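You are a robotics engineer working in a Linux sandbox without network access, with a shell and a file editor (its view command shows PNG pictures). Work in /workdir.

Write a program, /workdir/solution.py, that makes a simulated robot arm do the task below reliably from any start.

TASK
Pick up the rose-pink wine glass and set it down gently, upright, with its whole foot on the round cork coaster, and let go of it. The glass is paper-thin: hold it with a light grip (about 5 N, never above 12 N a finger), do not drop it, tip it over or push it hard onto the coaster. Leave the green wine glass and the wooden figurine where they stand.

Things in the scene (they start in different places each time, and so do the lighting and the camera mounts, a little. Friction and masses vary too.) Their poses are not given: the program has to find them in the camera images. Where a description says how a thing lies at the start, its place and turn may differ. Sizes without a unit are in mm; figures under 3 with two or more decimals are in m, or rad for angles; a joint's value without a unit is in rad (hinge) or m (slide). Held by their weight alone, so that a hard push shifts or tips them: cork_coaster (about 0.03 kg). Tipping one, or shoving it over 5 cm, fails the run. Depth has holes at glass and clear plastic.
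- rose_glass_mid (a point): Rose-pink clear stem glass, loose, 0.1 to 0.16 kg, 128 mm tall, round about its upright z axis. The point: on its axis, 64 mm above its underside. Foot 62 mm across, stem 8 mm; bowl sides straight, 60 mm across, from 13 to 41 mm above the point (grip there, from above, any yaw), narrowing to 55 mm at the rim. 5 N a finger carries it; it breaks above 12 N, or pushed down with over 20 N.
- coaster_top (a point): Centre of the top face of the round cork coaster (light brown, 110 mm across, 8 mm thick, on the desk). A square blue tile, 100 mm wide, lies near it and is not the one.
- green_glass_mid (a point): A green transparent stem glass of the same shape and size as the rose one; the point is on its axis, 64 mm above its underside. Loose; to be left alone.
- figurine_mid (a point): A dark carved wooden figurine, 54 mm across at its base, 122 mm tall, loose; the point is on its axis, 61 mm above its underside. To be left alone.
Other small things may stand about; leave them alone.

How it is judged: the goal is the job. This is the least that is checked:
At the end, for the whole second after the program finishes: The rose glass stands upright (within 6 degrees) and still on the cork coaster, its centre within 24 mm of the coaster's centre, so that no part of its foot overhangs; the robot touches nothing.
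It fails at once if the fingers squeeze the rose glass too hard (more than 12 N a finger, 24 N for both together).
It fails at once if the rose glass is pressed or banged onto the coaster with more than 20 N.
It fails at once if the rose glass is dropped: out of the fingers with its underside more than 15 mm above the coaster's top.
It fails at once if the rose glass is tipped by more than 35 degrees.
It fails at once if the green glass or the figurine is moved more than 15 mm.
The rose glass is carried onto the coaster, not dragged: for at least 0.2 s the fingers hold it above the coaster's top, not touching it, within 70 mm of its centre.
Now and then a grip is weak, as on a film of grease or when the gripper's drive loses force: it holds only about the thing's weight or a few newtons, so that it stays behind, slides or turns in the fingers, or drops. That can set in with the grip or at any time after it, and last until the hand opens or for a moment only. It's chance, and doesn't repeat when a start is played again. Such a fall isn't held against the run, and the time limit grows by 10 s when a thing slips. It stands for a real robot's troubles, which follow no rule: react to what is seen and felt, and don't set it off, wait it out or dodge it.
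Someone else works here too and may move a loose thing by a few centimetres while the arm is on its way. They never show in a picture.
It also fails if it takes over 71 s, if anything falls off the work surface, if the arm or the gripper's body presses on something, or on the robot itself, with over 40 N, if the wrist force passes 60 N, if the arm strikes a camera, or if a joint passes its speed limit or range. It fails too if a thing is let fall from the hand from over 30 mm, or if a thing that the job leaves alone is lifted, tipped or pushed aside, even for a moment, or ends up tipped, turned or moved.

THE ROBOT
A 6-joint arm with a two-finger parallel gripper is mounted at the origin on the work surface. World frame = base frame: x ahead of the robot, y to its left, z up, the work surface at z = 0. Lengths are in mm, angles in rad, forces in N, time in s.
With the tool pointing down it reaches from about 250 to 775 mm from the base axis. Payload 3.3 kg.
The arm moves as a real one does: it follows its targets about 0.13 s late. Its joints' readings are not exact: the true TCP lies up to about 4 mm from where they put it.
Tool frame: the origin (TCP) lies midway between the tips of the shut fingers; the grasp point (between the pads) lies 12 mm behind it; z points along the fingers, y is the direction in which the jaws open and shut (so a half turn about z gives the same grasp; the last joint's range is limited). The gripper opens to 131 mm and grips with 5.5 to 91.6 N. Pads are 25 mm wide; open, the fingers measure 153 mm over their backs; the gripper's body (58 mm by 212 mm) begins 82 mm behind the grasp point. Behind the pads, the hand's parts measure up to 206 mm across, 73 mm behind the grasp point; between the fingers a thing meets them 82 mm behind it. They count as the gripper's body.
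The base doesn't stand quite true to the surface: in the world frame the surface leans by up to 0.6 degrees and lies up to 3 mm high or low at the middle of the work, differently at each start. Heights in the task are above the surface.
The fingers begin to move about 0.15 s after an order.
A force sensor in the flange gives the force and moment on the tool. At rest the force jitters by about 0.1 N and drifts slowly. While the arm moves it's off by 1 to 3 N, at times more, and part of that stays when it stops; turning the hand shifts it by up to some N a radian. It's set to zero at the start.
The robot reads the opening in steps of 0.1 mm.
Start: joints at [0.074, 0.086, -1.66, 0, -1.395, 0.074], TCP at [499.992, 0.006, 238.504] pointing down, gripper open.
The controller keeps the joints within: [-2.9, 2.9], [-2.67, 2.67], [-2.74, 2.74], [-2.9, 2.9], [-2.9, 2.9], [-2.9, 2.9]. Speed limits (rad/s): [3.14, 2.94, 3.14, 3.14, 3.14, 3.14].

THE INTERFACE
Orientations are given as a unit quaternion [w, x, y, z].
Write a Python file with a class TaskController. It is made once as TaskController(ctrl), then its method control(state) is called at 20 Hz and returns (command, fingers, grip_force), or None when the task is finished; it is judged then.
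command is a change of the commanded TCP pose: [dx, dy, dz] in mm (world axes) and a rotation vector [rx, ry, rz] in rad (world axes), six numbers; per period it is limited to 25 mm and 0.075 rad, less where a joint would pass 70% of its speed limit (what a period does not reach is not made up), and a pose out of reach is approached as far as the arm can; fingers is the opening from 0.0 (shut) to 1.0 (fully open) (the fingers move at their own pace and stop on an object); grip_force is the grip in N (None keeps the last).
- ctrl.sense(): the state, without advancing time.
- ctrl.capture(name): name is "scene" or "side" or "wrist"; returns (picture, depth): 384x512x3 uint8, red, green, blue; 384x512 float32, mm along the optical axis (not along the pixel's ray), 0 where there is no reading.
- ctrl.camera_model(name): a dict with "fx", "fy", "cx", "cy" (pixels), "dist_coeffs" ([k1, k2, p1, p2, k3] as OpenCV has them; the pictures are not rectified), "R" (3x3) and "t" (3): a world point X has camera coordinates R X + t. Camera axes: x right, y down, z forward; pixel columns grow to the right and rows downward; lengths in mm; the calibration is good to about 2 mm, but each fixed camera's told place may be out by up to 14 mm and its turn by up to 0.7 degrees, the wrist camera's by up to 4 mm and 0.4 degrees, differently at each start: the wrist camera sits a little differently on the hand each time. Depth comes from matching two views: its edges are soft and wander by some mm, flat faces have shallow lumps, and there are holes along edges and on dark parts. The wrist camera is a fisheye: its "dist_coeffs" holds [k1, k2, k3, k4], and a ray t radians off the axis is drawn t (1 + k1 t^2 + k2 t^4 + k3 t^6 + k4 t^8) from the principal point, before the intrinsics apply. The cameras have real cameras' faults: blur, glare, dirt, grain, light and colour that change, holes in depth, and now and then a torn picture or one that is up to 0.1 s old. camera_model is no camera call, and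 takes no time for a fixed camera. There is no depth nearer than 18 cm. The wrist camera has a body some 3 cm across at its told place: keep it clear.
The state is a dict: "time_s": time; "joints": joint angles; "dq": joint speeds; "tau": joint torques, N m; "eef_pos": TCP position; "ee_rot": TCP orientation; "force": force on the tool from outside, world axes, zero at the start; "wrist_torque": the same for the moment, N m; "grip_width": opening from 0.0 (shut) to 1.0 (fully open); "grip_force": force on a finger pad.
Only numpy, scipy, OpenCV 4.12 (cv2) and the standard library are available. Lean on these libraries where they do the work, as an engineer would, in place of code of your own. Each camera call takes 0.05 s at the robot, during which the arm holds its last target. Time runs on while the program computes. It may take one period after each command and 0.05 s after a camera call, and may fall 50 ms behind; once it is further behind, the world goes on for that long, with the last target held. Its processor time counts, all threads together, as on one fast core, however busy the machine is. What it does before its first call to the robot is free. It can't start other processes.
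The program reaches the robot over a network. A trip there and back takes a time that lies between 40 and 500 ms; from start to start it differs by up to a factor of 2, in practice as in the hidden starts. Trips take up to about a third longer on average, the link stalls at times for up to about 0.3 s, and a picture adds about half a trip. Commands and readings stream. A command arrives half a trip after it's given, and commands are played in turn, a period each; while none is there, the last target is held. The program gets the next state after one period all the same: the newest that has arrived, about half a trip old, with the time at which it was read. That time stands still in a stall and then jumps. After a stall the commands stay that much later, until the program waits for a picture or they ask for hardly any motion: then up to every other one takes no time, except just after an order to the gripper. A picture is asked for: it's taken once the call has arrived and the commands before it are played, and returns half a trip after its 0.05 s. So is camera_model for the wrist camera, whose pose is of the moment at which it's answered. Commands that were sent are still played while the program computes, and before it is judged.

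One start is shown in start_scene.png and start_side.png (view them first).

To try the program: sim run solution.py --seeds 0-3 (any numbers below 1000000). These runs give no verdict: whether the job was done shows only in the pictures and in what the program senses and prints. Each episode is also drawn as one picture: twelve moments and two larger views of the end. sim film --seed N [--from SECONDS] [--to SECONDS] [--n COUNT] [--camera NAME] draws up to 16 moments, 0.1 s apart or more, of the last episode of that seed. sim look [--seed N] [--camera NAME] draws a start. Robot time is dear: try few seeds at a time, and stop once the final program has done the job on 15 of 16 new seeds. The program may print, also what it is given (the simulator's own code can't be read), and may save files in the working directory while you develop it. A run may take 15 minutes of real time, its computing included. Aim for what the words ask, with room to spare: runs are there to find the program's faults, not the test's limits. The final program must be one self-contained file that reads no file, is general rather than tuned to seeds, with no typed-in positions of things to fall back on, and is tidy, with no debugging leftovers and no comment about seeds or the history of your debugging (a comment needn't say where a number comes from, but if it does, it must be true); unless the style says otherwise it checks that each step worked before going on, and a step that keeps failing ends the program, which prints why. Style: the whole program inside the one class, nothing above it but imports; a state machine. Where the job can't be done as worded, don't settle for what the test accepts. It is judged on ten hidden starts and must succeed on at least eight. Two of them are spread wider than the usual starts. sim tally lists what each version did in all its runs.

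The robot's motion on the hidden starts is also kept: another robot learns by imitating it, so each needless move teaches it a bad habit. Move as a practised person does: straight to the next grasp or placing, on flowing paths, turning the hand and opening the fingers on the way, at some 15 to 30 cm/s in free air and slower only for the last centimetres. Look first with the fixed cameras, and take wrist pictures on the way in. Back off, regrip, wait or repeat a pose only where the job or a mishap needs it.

```bash
cd /workdir; ls -la; sim --help; sim run --help; nproc
```

View /workdir/start_scene.png

View /workdir/start_side.png

```text
total 516
drwxr-xr-x  3 agent agent   4096 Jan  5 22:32 .
drwxr-xr-x 23 root  root    4096 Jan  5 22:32 ..
drwxr-xr-x  2 agent agent   4096 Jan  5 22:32 pics
-rw-r--r--  1 agent agent 251929 Jan  1  1970 start_scene.png
-rw-r--r--  1 agent agent 258339 Jan  1  1970 start_side.png
usage: sim [-h] {run,look,film,tally} ...

positional arguments:
  {run,look,film,tally}

options:
  -h, --help            show this help message and exit
usage: sim run [-h] [--seeds SEEDS] [--film] program

positional arguments:
  program

options:
  -h, --help     show this help message and exit
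  --seeds SEEDS
  --film
4
```

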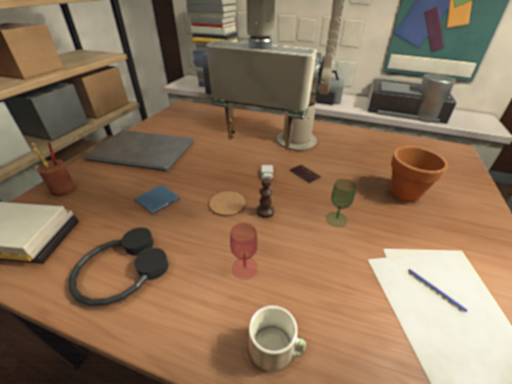

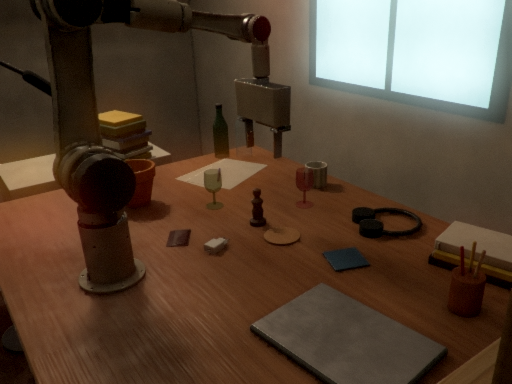

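```bash
cd /workdir; sim look --help; sim film --help; for s in 1 2 3 4 5 6; do sim look --seed $s; done; ls pics; python3 -c "import cv2,scipy,matplotlib;print(1)"
```

```text
usage: sim look [-h] [--seed SEED] [--camera CAMERA]

options:
  -h, --help       show this help message and exit
  --seed SEED
  --camera CAMERA
usage: sim film [-h] [--seed SEED] [--from START] [--to STOP] [--n N]
                [--camera CAMERA]

options:
  -h, --help       show this help message and exit
  --seed SEED
  --from START
  --to STOP
  --n N
  --camera CAMERA
picture: /workdir/pics/look_1.png
picture: /workdir/pics/look_2.png
picture: /workdir/pics/look_3.png
picture: /workdir/pics/look_4.png
picture: /workdir/pics/look_5.png
picture: /workdir/pics/look_6.png
look_1.png
look_2.png
look_3.png
look_4.png
look_5.png
look_6.png
Traceback (most recent call last):
  File "<string>", line 1, in <module>
    import cv2,scipy,matplotlib;print(1)
    ^^^^^^^^^^^^^^^^^^^^^^^^^^^
ModuleNotFoundError: No module named 'matplotlib'
```

```bash
cd /workdir; python3 -c "
import cv2,numpy as np
I=[cv2.imread(f'pics/look_{i}.png') for i in range(1,7)]
print(I[0].shape)
cv2.imwrite('m.png',np.vstack([np.hstack(I[:3]),np.hstack(I[3:])]) if I[0].shape[1]<700 else np.vstack(I))"
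```

View /workdir/m.png

```text
(384, 512, 3)
```

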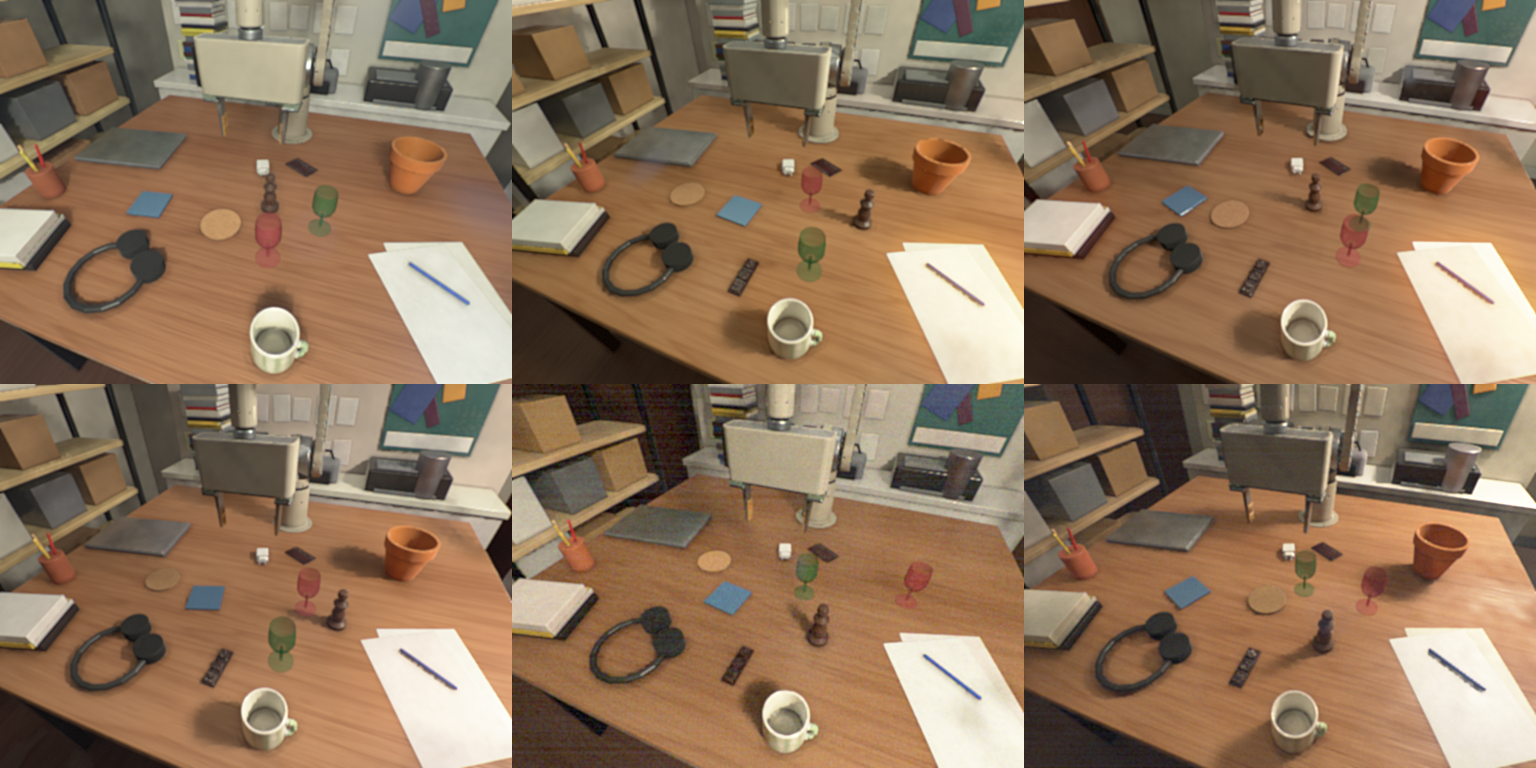

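```bash
cd /workdir; mkdir -p data; cat > probe.py <<'E'
import numpy as np, pickle, time, os
class TaskController:
    def __init__(s, ctrl): s.c=ctrl
    def control(s, st):
        d={'st':st}
        for n in ('scene','side','wrist'):
            t=s.c.sense()['time_s']
            d[n]=s.c.capture(n)+(s.c.camera_model(n),)
            print(n,t,s.c.sense()['time_s'])
        k=len(os.listdir('/workdir/data'))
        name='/workdir/data/p_%d.pkl'%int(abs(d['scene'][2]['t'][0])*1000)
        pickle.dump(d,open(name,'wb')); print(name)
        return None
E
time sim run probe.py --seeds 0-7; ls data; python3 -c "
import pickle,glob,numpy as np
np.set_printoptions(suppress=True,precision=4)
for i,f in enumerate(glob.glob('data/p_*')):
  d=pickle.load(open(f,'rb'))
  if i==0: print(d['st'])
  for n in ('scene','side','wrist'):
    m=d[n][2]
    if i==0: print(m)
    print(n,-np.array(m['R']).T@m['t'])
"
```

```text
seed 0: ran (2.24 s)
  peaks (forces smoothed over 0.04 s; joint_speed as a share of its limit): {'wrist_N': 0.01, 'joint_speed': 0.0}
  printed:
    scene 0.0 0.2
    side 0.2 0.4667
    wrist 0.4667 0.875
    /workdir/data/p_147510.pkl
seed 1: ran (2.3 s)
  peaks (forces smoothed over 0.04 s; joint_speed as a share of its limit): {'wrist_N': 0.01, 'joint_speed': 0.0}
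  printed:
    scene 0.0 0.2083
    side 0.2083 0.4917
    wrist 0.4917 0.925
    /workdir/data/p_116689.pkl
seed 2: ran (2.72 s)
  peaks (forces smoothed over 0.04 s; joint_speed as a share of its limit): {'wrist_N': 0.01, 'joint_speed': 0.0}
  printed:
    scene 0.0 0.2833
    side 0.2833 0.675
    wrist 0.675 1.3
    /workdir/data/p_167507.pkl
seed 3: ran (2.5 s)
  peaks (forces smoothed over 0.04 s; joint_speed as a share of its limit): {'wrist_N': 0.01, 'joint_speed': 0.0}
  printed:
    scene 0.0 0.2417
    side 0.2417 0.5833
    wrist 0.5833 1.1083
    /workdir/data/p_160503.pkl
seed 4: ran (2.22 s)
  peaks (forces smoothed over 0.04 s; joint_speed as a share of its limit): {'wrist_N': 0.01, 'joint_speed': 0.0}
  printed:
    scene 0.0 0.1917
    side 0.1917 0.45
    wrist 0.45 0.85
    /workdir/data/p_118555.pkl
seed 5: ran (2.6 s)
  peaks (forces smoothed over 0.04 s; joint_speed as a share of its limit): {'wrist_N': 0.01, 'joint_speed': 0.0}
  printed:
    scene 0.0 0.2667
    side 0.2667 0.625
    wrist 0.625 1.2
    /workdir/data/p_173298.pkl
seed 6: ran (2.66 s)
  peaks (forces smoothed over 0.04 s; joint_speed as a share of its limit): {'wrist_N': 0.01, 'joint_speed': 0.0}
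  printed:
    scene 0.0 0.2667
    side 0.2667 0.65
    wrist 0.65 1.25
    /workdir/data/p_130013.pkl
seed 7: ran (2.17 s)
  peaks (forces smoothed over 0.04 s; joint_speed as a share of its limit): {'wrist_N': 0.02, 'joint_speed': 0.0}
  printed:
    scene 0.0 0.175
    side 0.175 0.425
    wrist 0.425 0.8
    /workdir/data/p_150088.pkl
8 run
p_116689.pkl
p_118555.pkl
p_130013.pkl
p_147510.pkl
p_150088.pkl
p_160503.pkl
p_167507.pkl
p_173298.pkl
{'time_s': 0.0, 'joints': array([ 0.074 ,  0.0865, -1.6608,  0.0001, -1.3952,  0.074 ]), 'dq': array([-0.0004,  0.0002, -0.0001, -0.    ,  0.0015, -0.0009]), 'tau': array([ -0.1496, -22.4099,  22.9681,  -0.9759,  -0.0338,  -0.0058]), 'eef_pos': array([499.768 ,   0.0134, 238.0703]), 'ee_rot': array([-0.    ,  1.    , -0.    , -0.0004]), 'force': array([0., 0., 0.]), 'wrist_torque': array([ 0.0121, -0.0042, -0.0112]), 'grip_force': 0.0, 'grip_width': 1.0002744320780608}
{'fx': 268.1142857142857, 'fy': 268.1142857142857, 'cx': 264.64285714285717, 'cy': 197.67142857142858, 'dist_coeffs': array([-0.0305,  0.    ,  0.    ,  0.    ,  0.    ]), 'R': array([[-0.321 ,  0.947 , -0.0093],
       [ 0.6311,  0.2066, -0.7477],
       [-0.7062, -0.2459, -0.664 ]]), 't': array([ 150.0881, -272.1395, 1117.5448])}
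scene [1009.0911  188.8384  539.9703]
{'fx': 484.05333333333334, 'fy': 484.05333333333334, 'cx': 268.94, 'cy': 202.91333333333333, 'dist_coeffs': array([-0.0024,  0.    ,  0.    ,  0.    ,  0.    ]), 'R': array([[ 0.8234, -0.5667, -0.029 ],
       [-0.2389, -0.2999, -0.9236],
       [ 0.5147,  0.7674, -0.3823]]), 't': array([-378.3512,  184.3658, 1303.993 ])}
side [ -315.6141 -1159.8238   657.8257]
{'fx': 197.71200000000002, 'fy': 197.79520000000002, 'cx': 253.83599999999998, 'cy': 193.49040000000002, 'dist_coeffs': array([-0.0218,  0.0016, -0.0009, -0.0003]), 'R': array([[ 0.0005, -1.    ,  0.0009],
       [-0.9628, -0.0003,  0.2702],
       [-0.2702, -0.001 , -0.9628]]), 't': array([ 16.8543, 445.8358, 562.6516])}
wrist [581.2632  17.5374 421.2553]
scene [1029.7601  191.8102  561.9561]
side [ -313.5681 -1150.9324   659.0014]
wrist [581.2477  17.5375 421.2553]
scene [1019.6127  200.5438  582.4835]
side [ -291.9966 -1158.2124   640.7607]
wrist [581.2567  17.5339 421.2432]
scene [1035.269   212.5177  558.4026]
side [ -295.0192 -1136.9736   673.024 ]
wrist [581.2479  17.5377 421.2588]
scene [1030.1495  184.9957  528.3019]
side [ -286.8214 -1140.7674   666.9677]
wrist [581.2554  17.534  421.2529]
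scene [1032.522   201.1403  562.0003]
side [ -319.1087 -1124.952    635.1479]
wrist [581.2557  17.5332 421.2454]
scene [1027.1206  203.7295  569.319 ]
side [ -290.4769 -1147.7198   670.1238]
wrist [581.256   17.5346 421.2527]
scene [1038.1199  226.408   564.5718]
side [ -273.0521 -1169.828    684.3058]
wrist [581.2593  17.5336 421.2522]

real	0m16.327s
user	0m0.056s
sys	0m0.008s
```

```bash
cd /workdir; i=0; for k in 147510 116689 167507 160503 118555 173298 130013 150088; do mv data/p_$k.pkl data/s$i.pkl; i=$((i+1)); done
cat > v.py <<'E'
import pickle,cv2,numpy as np,sys
def rays(m,fish):
    K=np.array([[m['fx'],0,m['cx']],[0,m['fy'],m['cy']],[0,0,1]])
    p=np.stack(np.meshgrid(np.arange(512.),np.arange(384.)),-1).reshape(-1,1,2)
    u=(cv2.fisheye.undistortPoints(p,K,m['dist_coeffs']) if fish else cv2.undistortPoints(p,K,m['dist_coeffs'])).reshape(384,512,2)
    return np.dstack([u,np.ones((384,512))])
if __name__=='__main__':
  rows=[]
  for s in sys.argv[1:]:
    d=pickle.load(open(f'data/s{s}.pkl','rb'))
    a=[];b=[]
    for n in ('scene','side','wrist'):
        im,dp,m=d[n]
        P=(rays(m,n=='wrist')*dp[...,None]-m['t'])@m['R']
        h=cv2.applyColorMap(np.clip((P[...,2]+30)*255/80,0,255).astype(np.uint8),cv2.COLORMAP_JET);h[dp==0]=0
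        a.append(im[...,::-1]);b.append(h)
    rows+=[np.hstack(a),np.hstack(b)]
  cv2.imwrite('m.png',np.vstack(rows))
E
python3 v.py 0 5
```

View /workdir/m.png

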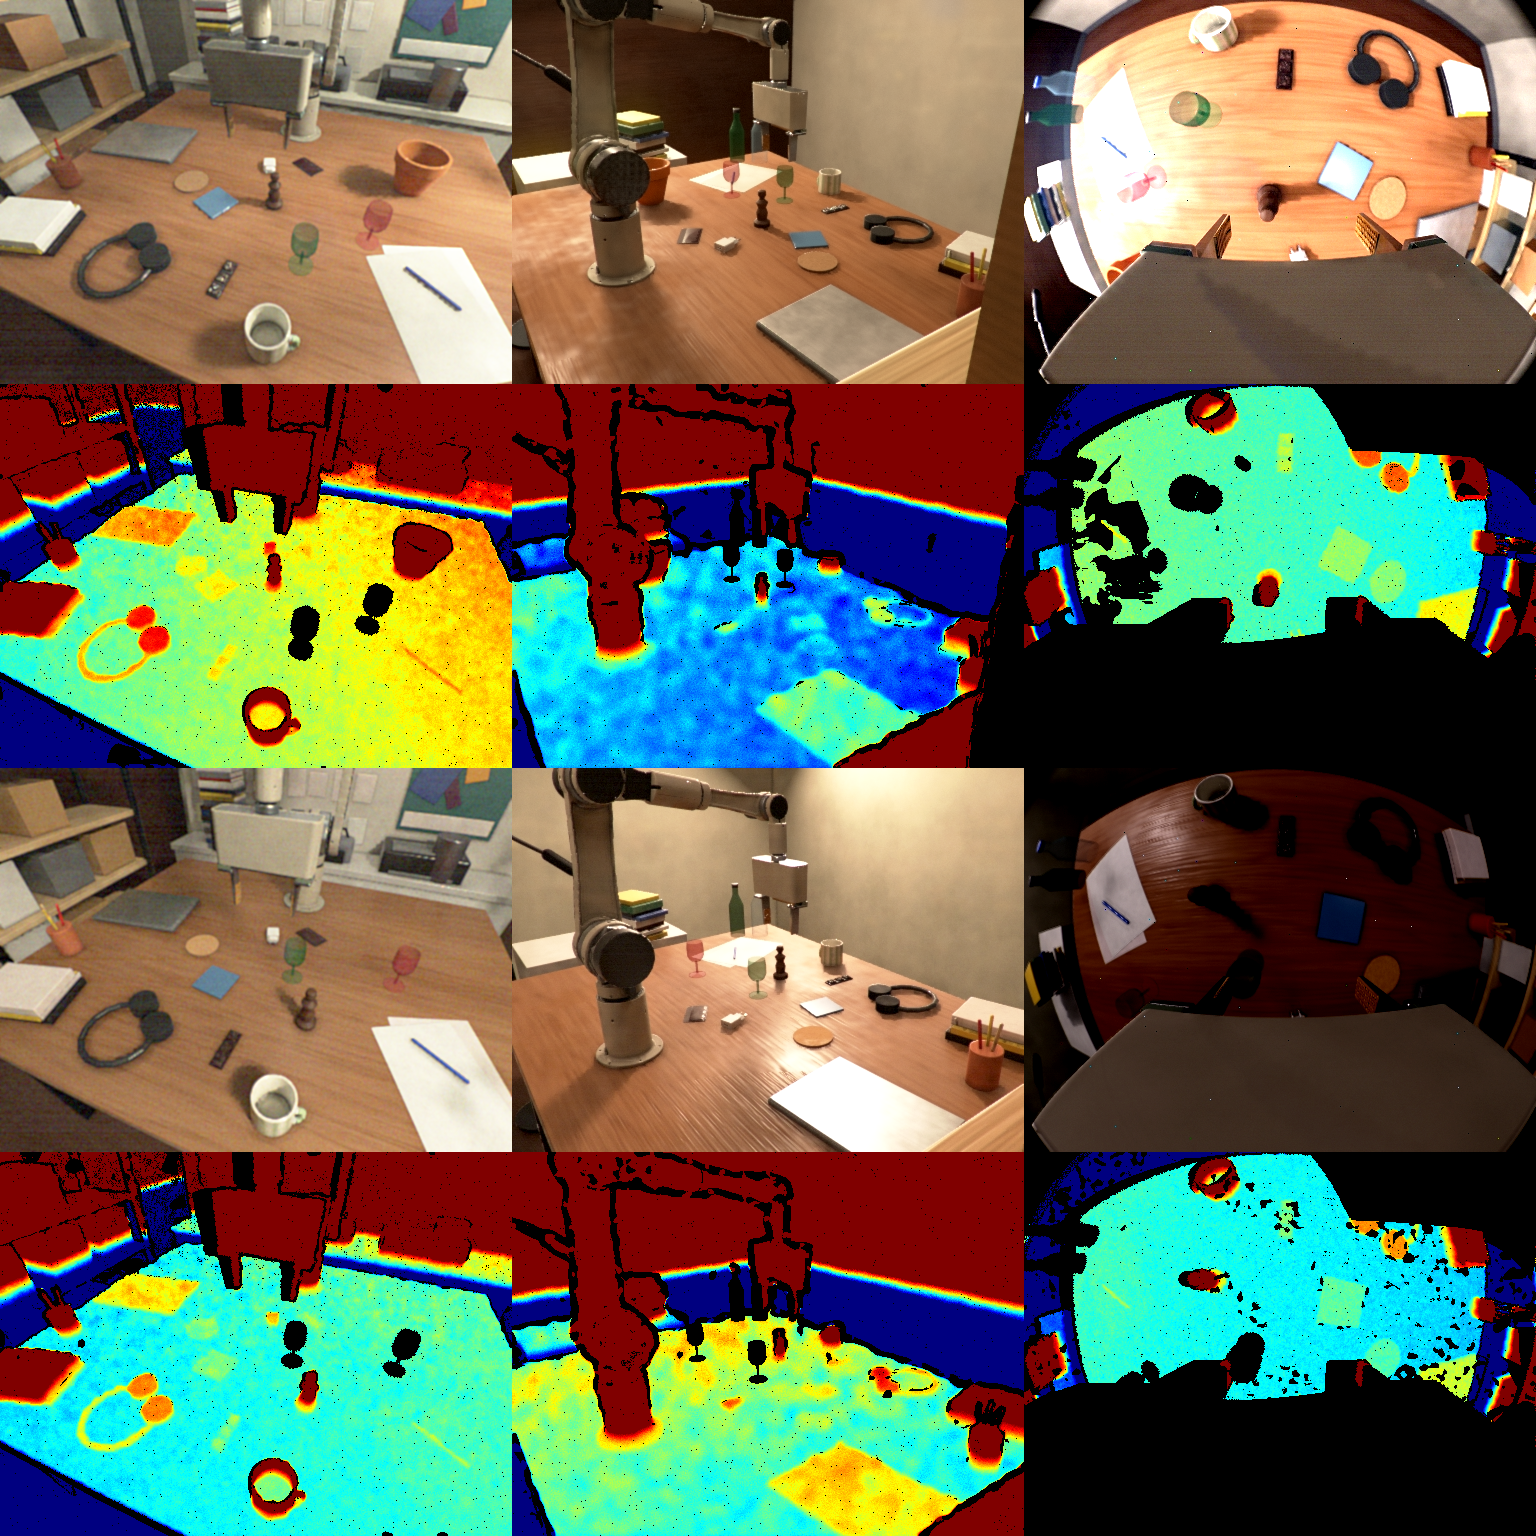

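```bash
cd /workdir; python3 v.py 1 2; cp m.png m1.png; python3 v.py 3 4; cp m.png m2.png;python3 v.py 6 7; cp m.png m3.png
```

View /workdir/m1.png

View /workdir/m2.png

View /workdir/m3.png

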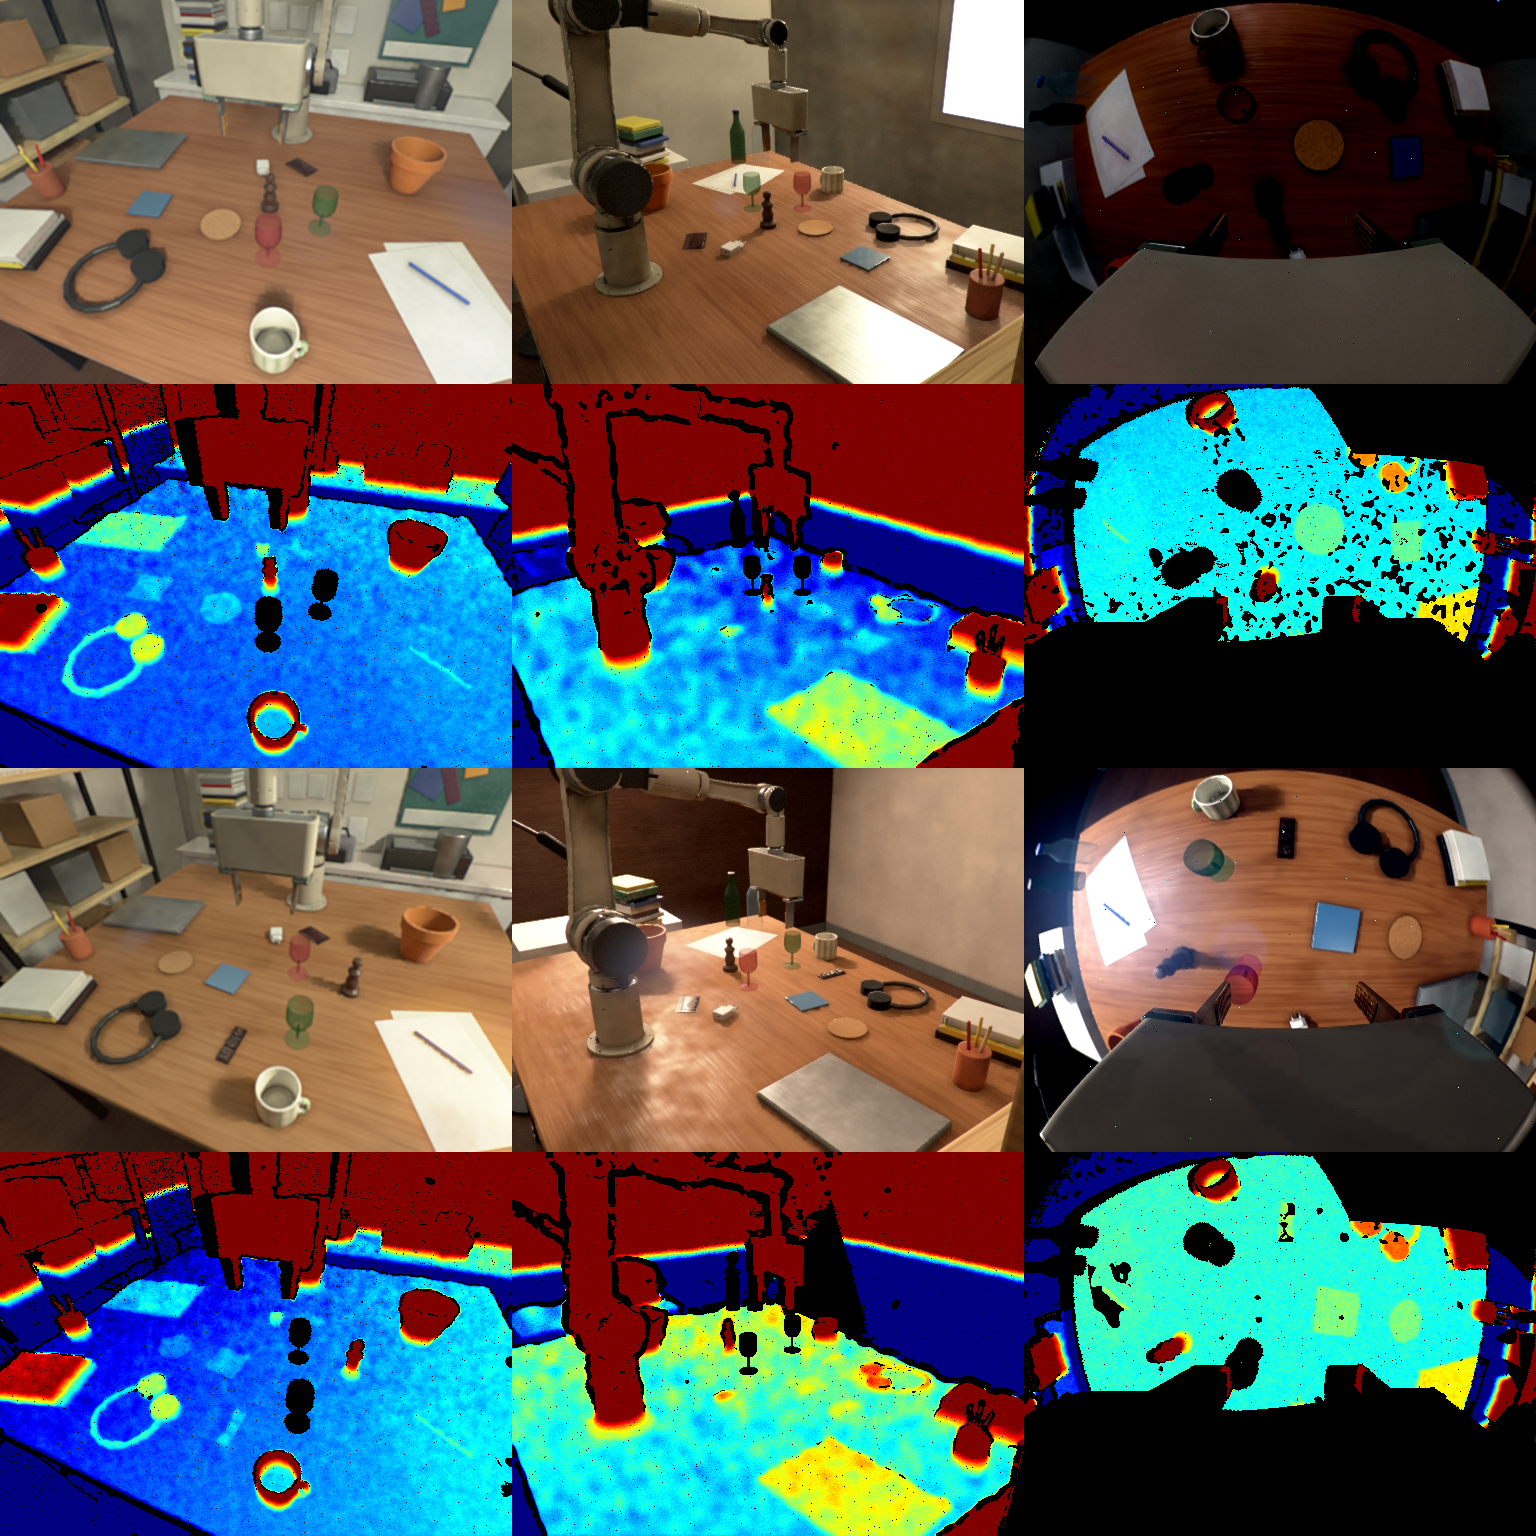

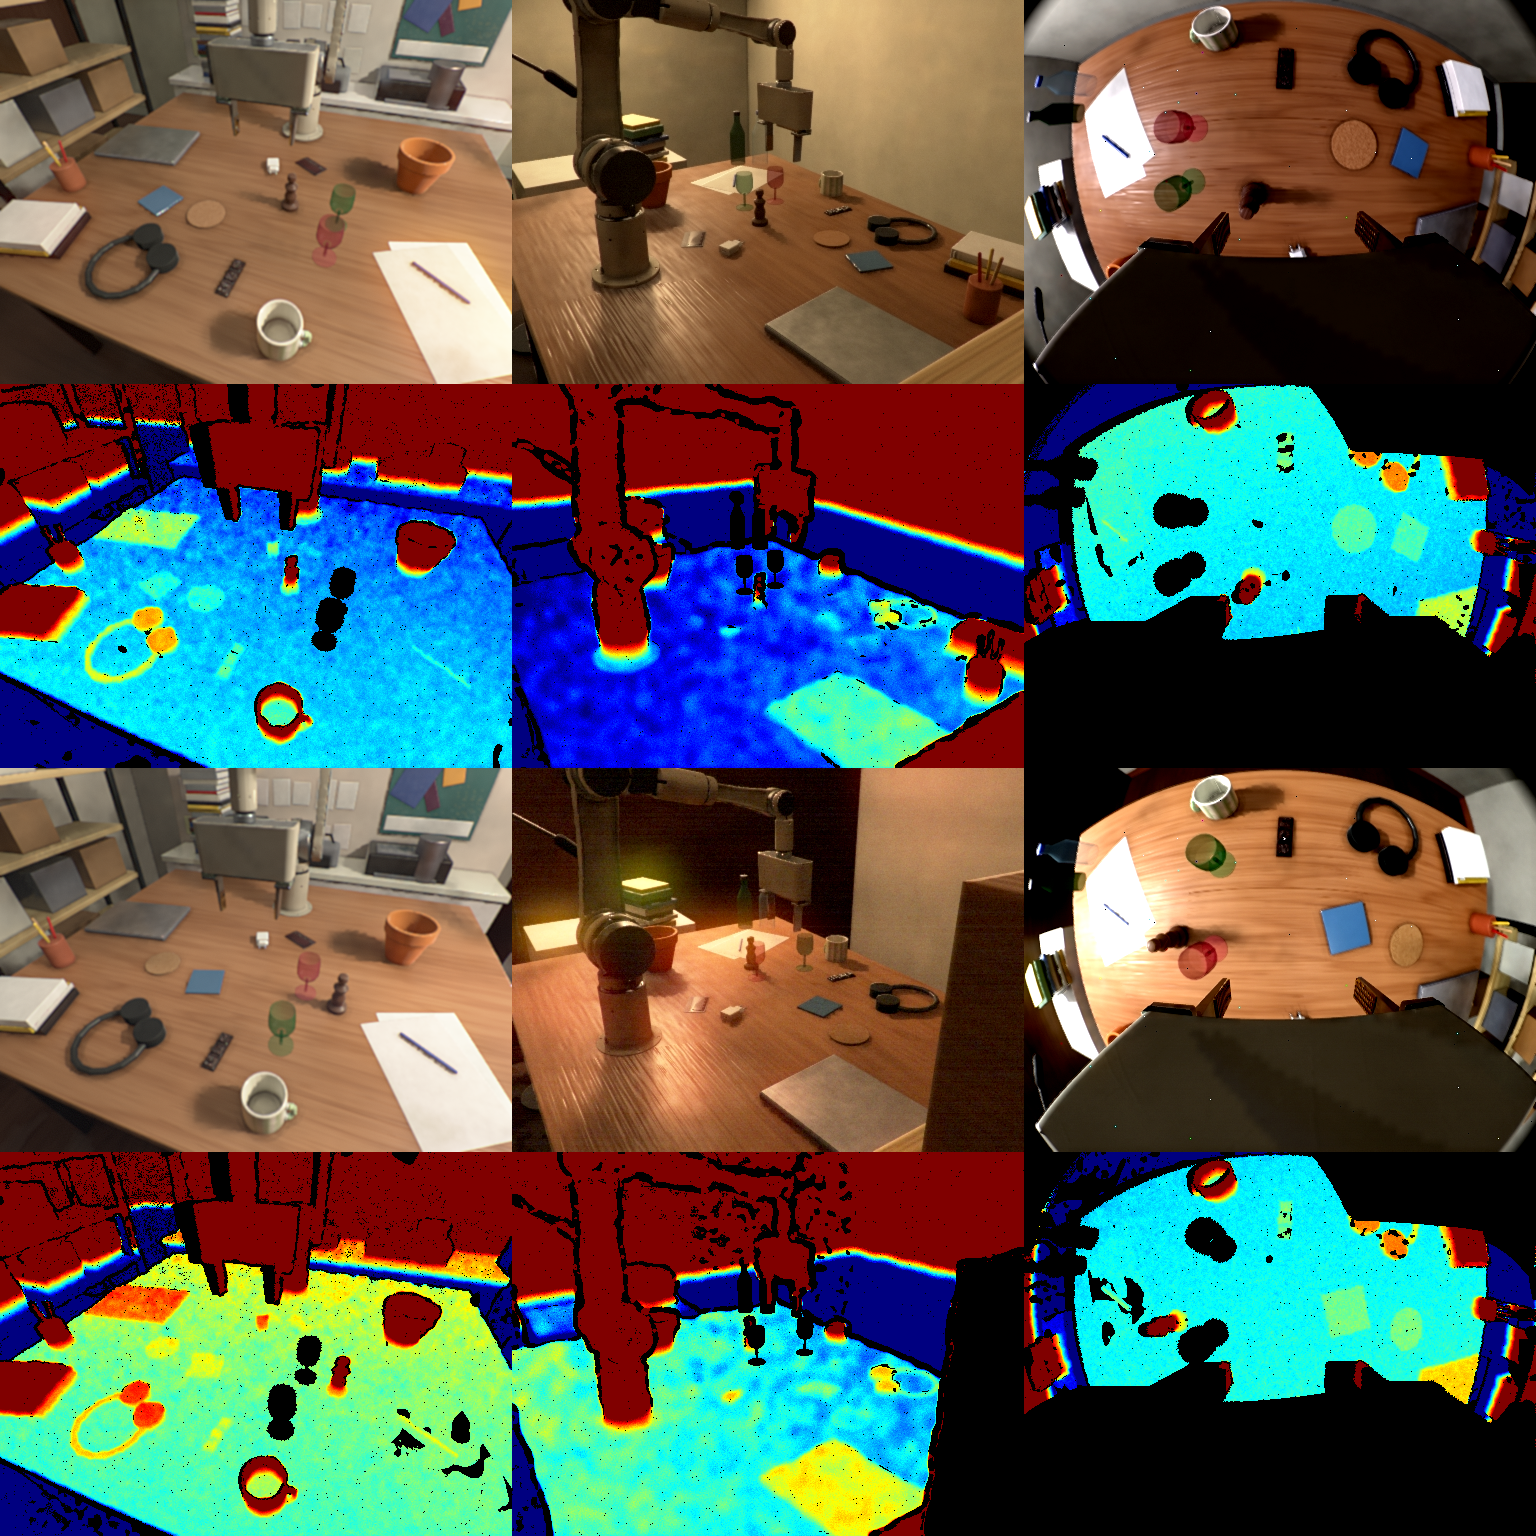

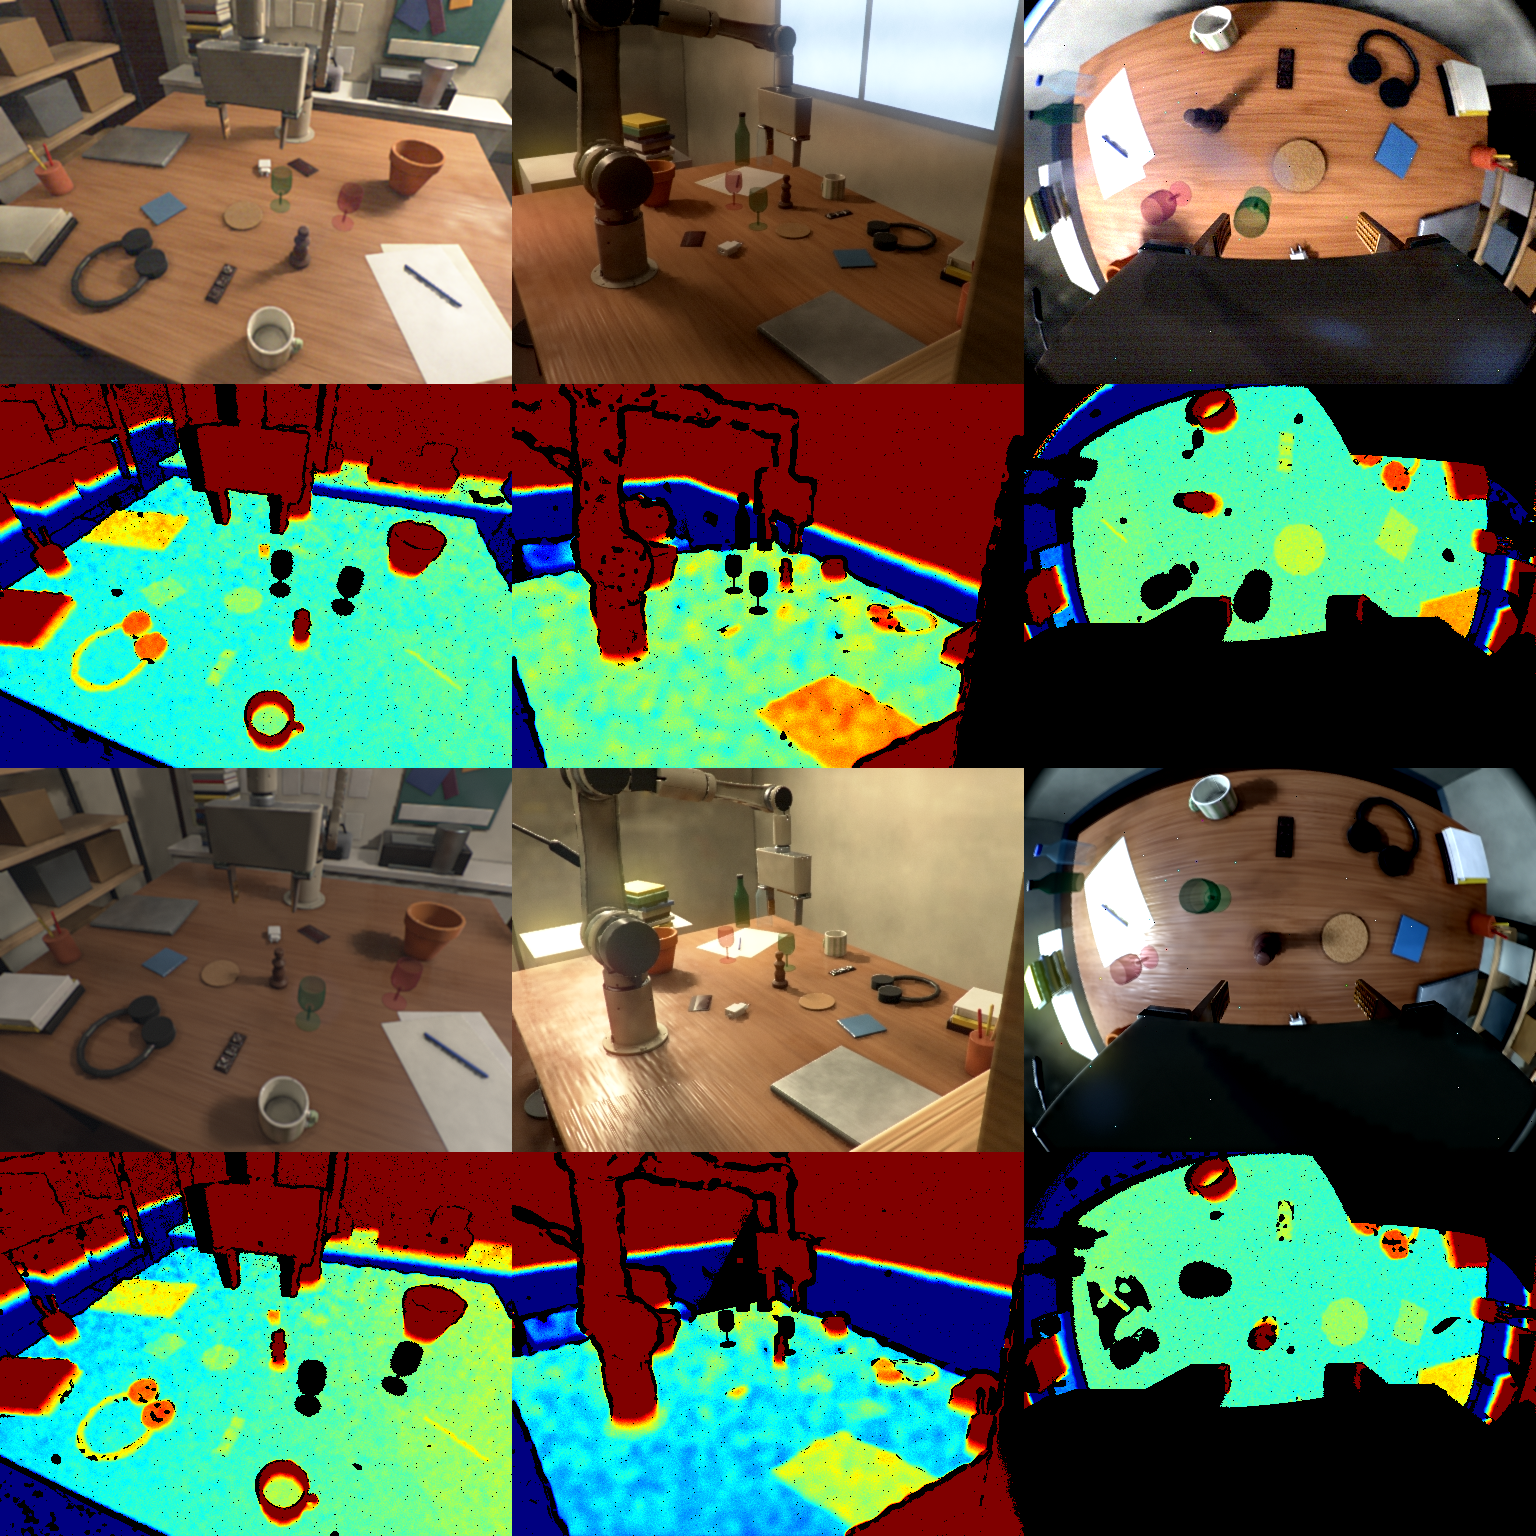

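```bash
cd /workdir; cat > per.py <<'E'
from types import SimpleNamespace
import cv2
import numpy as np
from scipy import ndimage
from scipy.spatial import cKDTree
from scipy.spatial.transform import Rotation

class P:
    FOOT = ((31, 0), (31, 3))
    BOWL = ((8, 54), (21, 62), (27.5, 70), (30, 77), (30, 105), (27.5, 128))
    def __init__(s): s.rays={}
    def make(self,name,picture,depth,model):
        v=SimpleNamespace(name=name,picture=picture,depth=depth,R=np.array(model['R']),t=np.array(model['t']),
            f=np.array([model['fx'],model['fy']]),c=np.array([model['cx'],model['cy']]),k=np.array(model['dist_coeffs']))
        import v as V
        v.cam=V.rays(model,name=='wrist')*depth[...,None]
        v.eye=-v.R.T@v.t
        X=((v.cam-v.t)@v.R)[::3,::3][depth[::3,::3]>0]
        X=X[(X[:,0]>150)&(np.hypot(X[:,0],X[:,1])<800)&(abs(X[:,2])<45)]
        A=np.c_[X[:,:2],np.ones(len(X))]; pl=np.array([0,0,np.median(X[:,2])])
        for band in (15,8,5,3,3):
            k=abs(X[:,2]-A@pl)<band; pl=np.linalg.lstsq(A[k],X[k,2],rcond=None)[0]
        v.plane=pl
        v.holes=cv2.GaussianBlur(cv2.medianBlur((depth==0).astype(np.float32),3),(0,0),0.8)
        return v
    def project(self,v,X):
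        c=X@v.R.T+v.t; z=np.maximum(c[...,2],1); u=c[...,:2]/z[...,None]; r2=(u**2).sum(-1); k=v.k
        if v.name=='wrist':
            r=np.sqrt(r2)+1e-9;a=np.arctan(r);s=a/r*np.polyval([*k[::-1],1],a*a)
        else: s=np.polyval([k[4],k[1],k[0],1],r2)
        return u*s[...,None]*v.f+v.c,z
    def sample(self,im,px,order=1): return ndimage.map_coordinates(im,[px[...,1],px[...,0]],order=order,mode='nearest')
    def outline(self,v,base):
        a=np.linspace(0,2*np.pi,40,endpoint=False); parts=[]
        for prof in (self.FOOT,self.BOWL):
            X=np.vstack([np.c_[r*np.cos(a),r*np.sin(a),np.full(40,z)] for r,z in prof])
            px=self.project(v,X+base)[0].astype(np.float32)
            h=cv2.convexHull(px,returnPoints=False)[:,0]; h=np.r_[h,h[0]]
            parts.append((X[h],px[h]))
        pts=[];ns=[]
        for (X,px),(_,other) in zip(parts,parts[::-1]):
            d=np.diff(px,axis=0);L=np.linalg.norm(d,axis=1);s=np.r_[0,np.cumsum(L)]
            at=np.linspace(0,s[-1],48,endpoint=False);i=np.searchsorted(s,at,'right')-1;w=((at-s[i])/L[i])[:,None]
            keep=[cv2.pointPolygonTest(other,tuple(map(float,p)),True)<-2 for p in px[i]+w*d[i]]
            pts.append((X[i]+w*(X[i+1]-X[i]))[keep]);ns.append((d[i,::-1]*[1,-1]/L[i,None])[keep])
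        return np.vstack(pts),np.vstack(ns)
E
cat > t1.py <<'E'
from per import *
import pickle
from scipy.optimize import minimize
np.set_printoptions(suppress=True,precision=1)
p=P();tiles=[]
def base(v,xy): return np.concatenate([xy,(xy@v.plane[:2]+v.plane[2])[...,None]],-1)
def sc(v,X,n,B,g):
    px=p.project(v,X+B[...,None,:])[0]
    return (p.sample(v.holes,px+(g-1.2)*n)-p.sample(v.holes,px+(g+1.2)*n)).mean(-1)
def grid(r,s):
    a=np.arange(-r,r+.01,s);return np.stack(np.meshgrid(a,a),-1).reshape(-1,2)
def fit(v,xy):
    for r,s in((36,3),(4,1)):
        X,n=p.outline(v,base(v,xy));G=xy+grid(r,s);S=sc(v,X,n,base(v,G),.7);xy=G[S.argmax()]
    o=minimize(lambda q:-sc(v,X,n,base(v,xy+q[:2]),q[2]),[.1,.1,.7],method='Powell');xy=xy+o.x[:2]
    px=p.project(v,X+base(v,xy))[0];c=px.mean(0);Z=3 if v.name=='wrist' else 3.5
    M=np.array([[Z,0,120-Z*c[0]],[0,Z,120-Z*c[1]]])
    im=v.picture[...,::-1].copy();im[v.depth==0]//=2;im[v.depth>0]=im[v.depth>0]//2+120
    t=cv2.warpAffine(im,M,(240,240),flags=cv2.INTER_NEAREST)
    for q in (px-c)*Z+120: cv2.circle(t,tuple(np.round(q).astype(int)),1,(0,255,255),-1)
    tiles.append(t)
    return xy,-o.fun,o.x[2]
seeds={0:[(377,215),(305,238)],1:[(268,228),(324,200)],2:[(299,182),(299,243)],3:[(330,228),(342,198)],4:[(308,198),(282,248)],5:[(405,192),(294,184)],6:[(349,198),(281,182)],7:[(406,205),(311,222)]}
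for s in range(8):
    d=pickle.load(open(f'data/s{s}.pkl','rb'));V=[p.make(n,*d[n]) for n in('scene','side','wrist')]
    print(s,[np.r_[v.plane[:2]*1000,v.plane@[500,0,1]] for v in V])
    for u in seeds[s]:
        v=V[0];r=v.R.T@np.r_[(u-v.c)/v.f,1];xy=(v.eye+r*(92+v.plane@[500,100,1]-v.eye[2])/r[2])[:2]
        print('   ',*['%s q%.2f g%.1f |'%fit(v,xy) for v in V])
cv2.imwrite('m.png',np.vstack([np.hstack(tiles[i:i+6]) for i in range(0,48,6)]))
E
python3 t1.py
```

View /workdir/m.png

```text
0 [array([-7.8, 14.4, 14.9]), array([-9.4,  8.4, -8.2]), array([0.2, 9.5, 5.3])]
    [505.9 314.2] q0.73 g0.1 | [507.4 324.6] q0.65 g0.0 | [508.9 315.2] q0.48 g0.4 |
    [637.6 165.2] q0.78 g-0.0 | [640.4 173.7] q0.71 g0.0 | [640.9 165.7] q0.77 g0.2 |
1 [array([ -6.9,   5.8, -10.7]), array([-12.4,  -1.6, -10.7]), array([-8. , -0.3,  0.3])]
    [644.  81.] q0.79 g0.0 | [641.2  69.6] q0.75 g-0.2 | [640.9  84. ] q0.77 g0.5 |
    [509.  187.6] q0.75 g0.2 | [508.2 176.7] q0.71 g-0.1 | [506.1 192.4] q0.66 g0.6 |
2 [array([  2.8,  18.9, -12.6]), array([ 5.2, -1. ,  8.5]), array([3.6, 2.6, 2.7])]
    [442.6  93.5] q0.73 g0.2 | [460.6  99.2] q0.75 g-0.1 | [451.4  82.4] q0.61 g0.1 |
    [666.5 153.4] q0.79 g0.1 | [686.3 163. ] q0.69 g0.0 | [672.6 140.9] q0.80 g0.2 |
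3 [array([12.4, -0.9, -6.2]), array([ 10.4,  -7.4, -14.8]), array([10. ,  4.7, -1.3])]
    [612.8 204.6] q0.71 g0.1 | [622.  204.4] q0.73 g-0.0 | [614.6 201.9] q0.78 g0.5 |
    [492.9 216.2] q0.49 g0.3 | [500.7 216.4] q0.71 g-0.1 | [493.3 214.7] q0.79 g0.5 |
4 [array([-12.1,  -0.8,  10.1]), array([-14.2,   5. ,  -0.6]), array([-6.2, -1.6,  1.3])]
    [485.1 160.5] q0.74 g0.2 | [483.8 158.5] q0.65 g-0.1 | [494.7 159.9] q0.71 g0.4 |
    [673.7 140.5] q0.78 g0.1 | [671.8 139.4] q0.64 g-0.0 | [682.9 138.9] q0.79 g0.5 |
5 [array([-5.1,  4.2,  3. ]), array([-6.8,  2.7, 11.8]), array([1.9, 6.9, 0.1])]
    [383.4 364.2] q0.74 g0.2 | [375.3 374.4] q0.67 g0.0 | [392.1 366.7] q0.41 g0.0 |
    [461.   75.5] q0.74 g0.2 | [448.5  79.5] q0.76 g-0.0 | [462.3  78.6] q0.60 g0.5 |
6 [array([-3.1,  3.5,  3.9]), array([3.8, 1.2, 9.8]), array([-7.7,  2.8,  7.5])]
    [468.4 252.3] q0.74 g0.2 | [474.7 261.7] q0.77 g-0.0 | [467.3 248.9] q0.74 g0.3 |
    [457.2  64.2] q0.75 g0.2 | [460.7  73.3] q0.77 g-0.0 | [453.   61.9] q0.77 g0.2 |
7 [array([-1.8, 12.4,  5.1]), array([1.3, 4.9, 1.6]), array([2.5, 5.4, 5. ])]
    [473.7 353.8] q0.72 g0.1 | [466.5 365.2] q0.69 g-0.1 | [477.7 346.2] q0.62 g0.3 |
    [601.3 153.8] q0.77 g0.0 | [598.7 163.7] q0.51 g-0.2 | [606.3 146.4] q0.77 g0.2 |
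```

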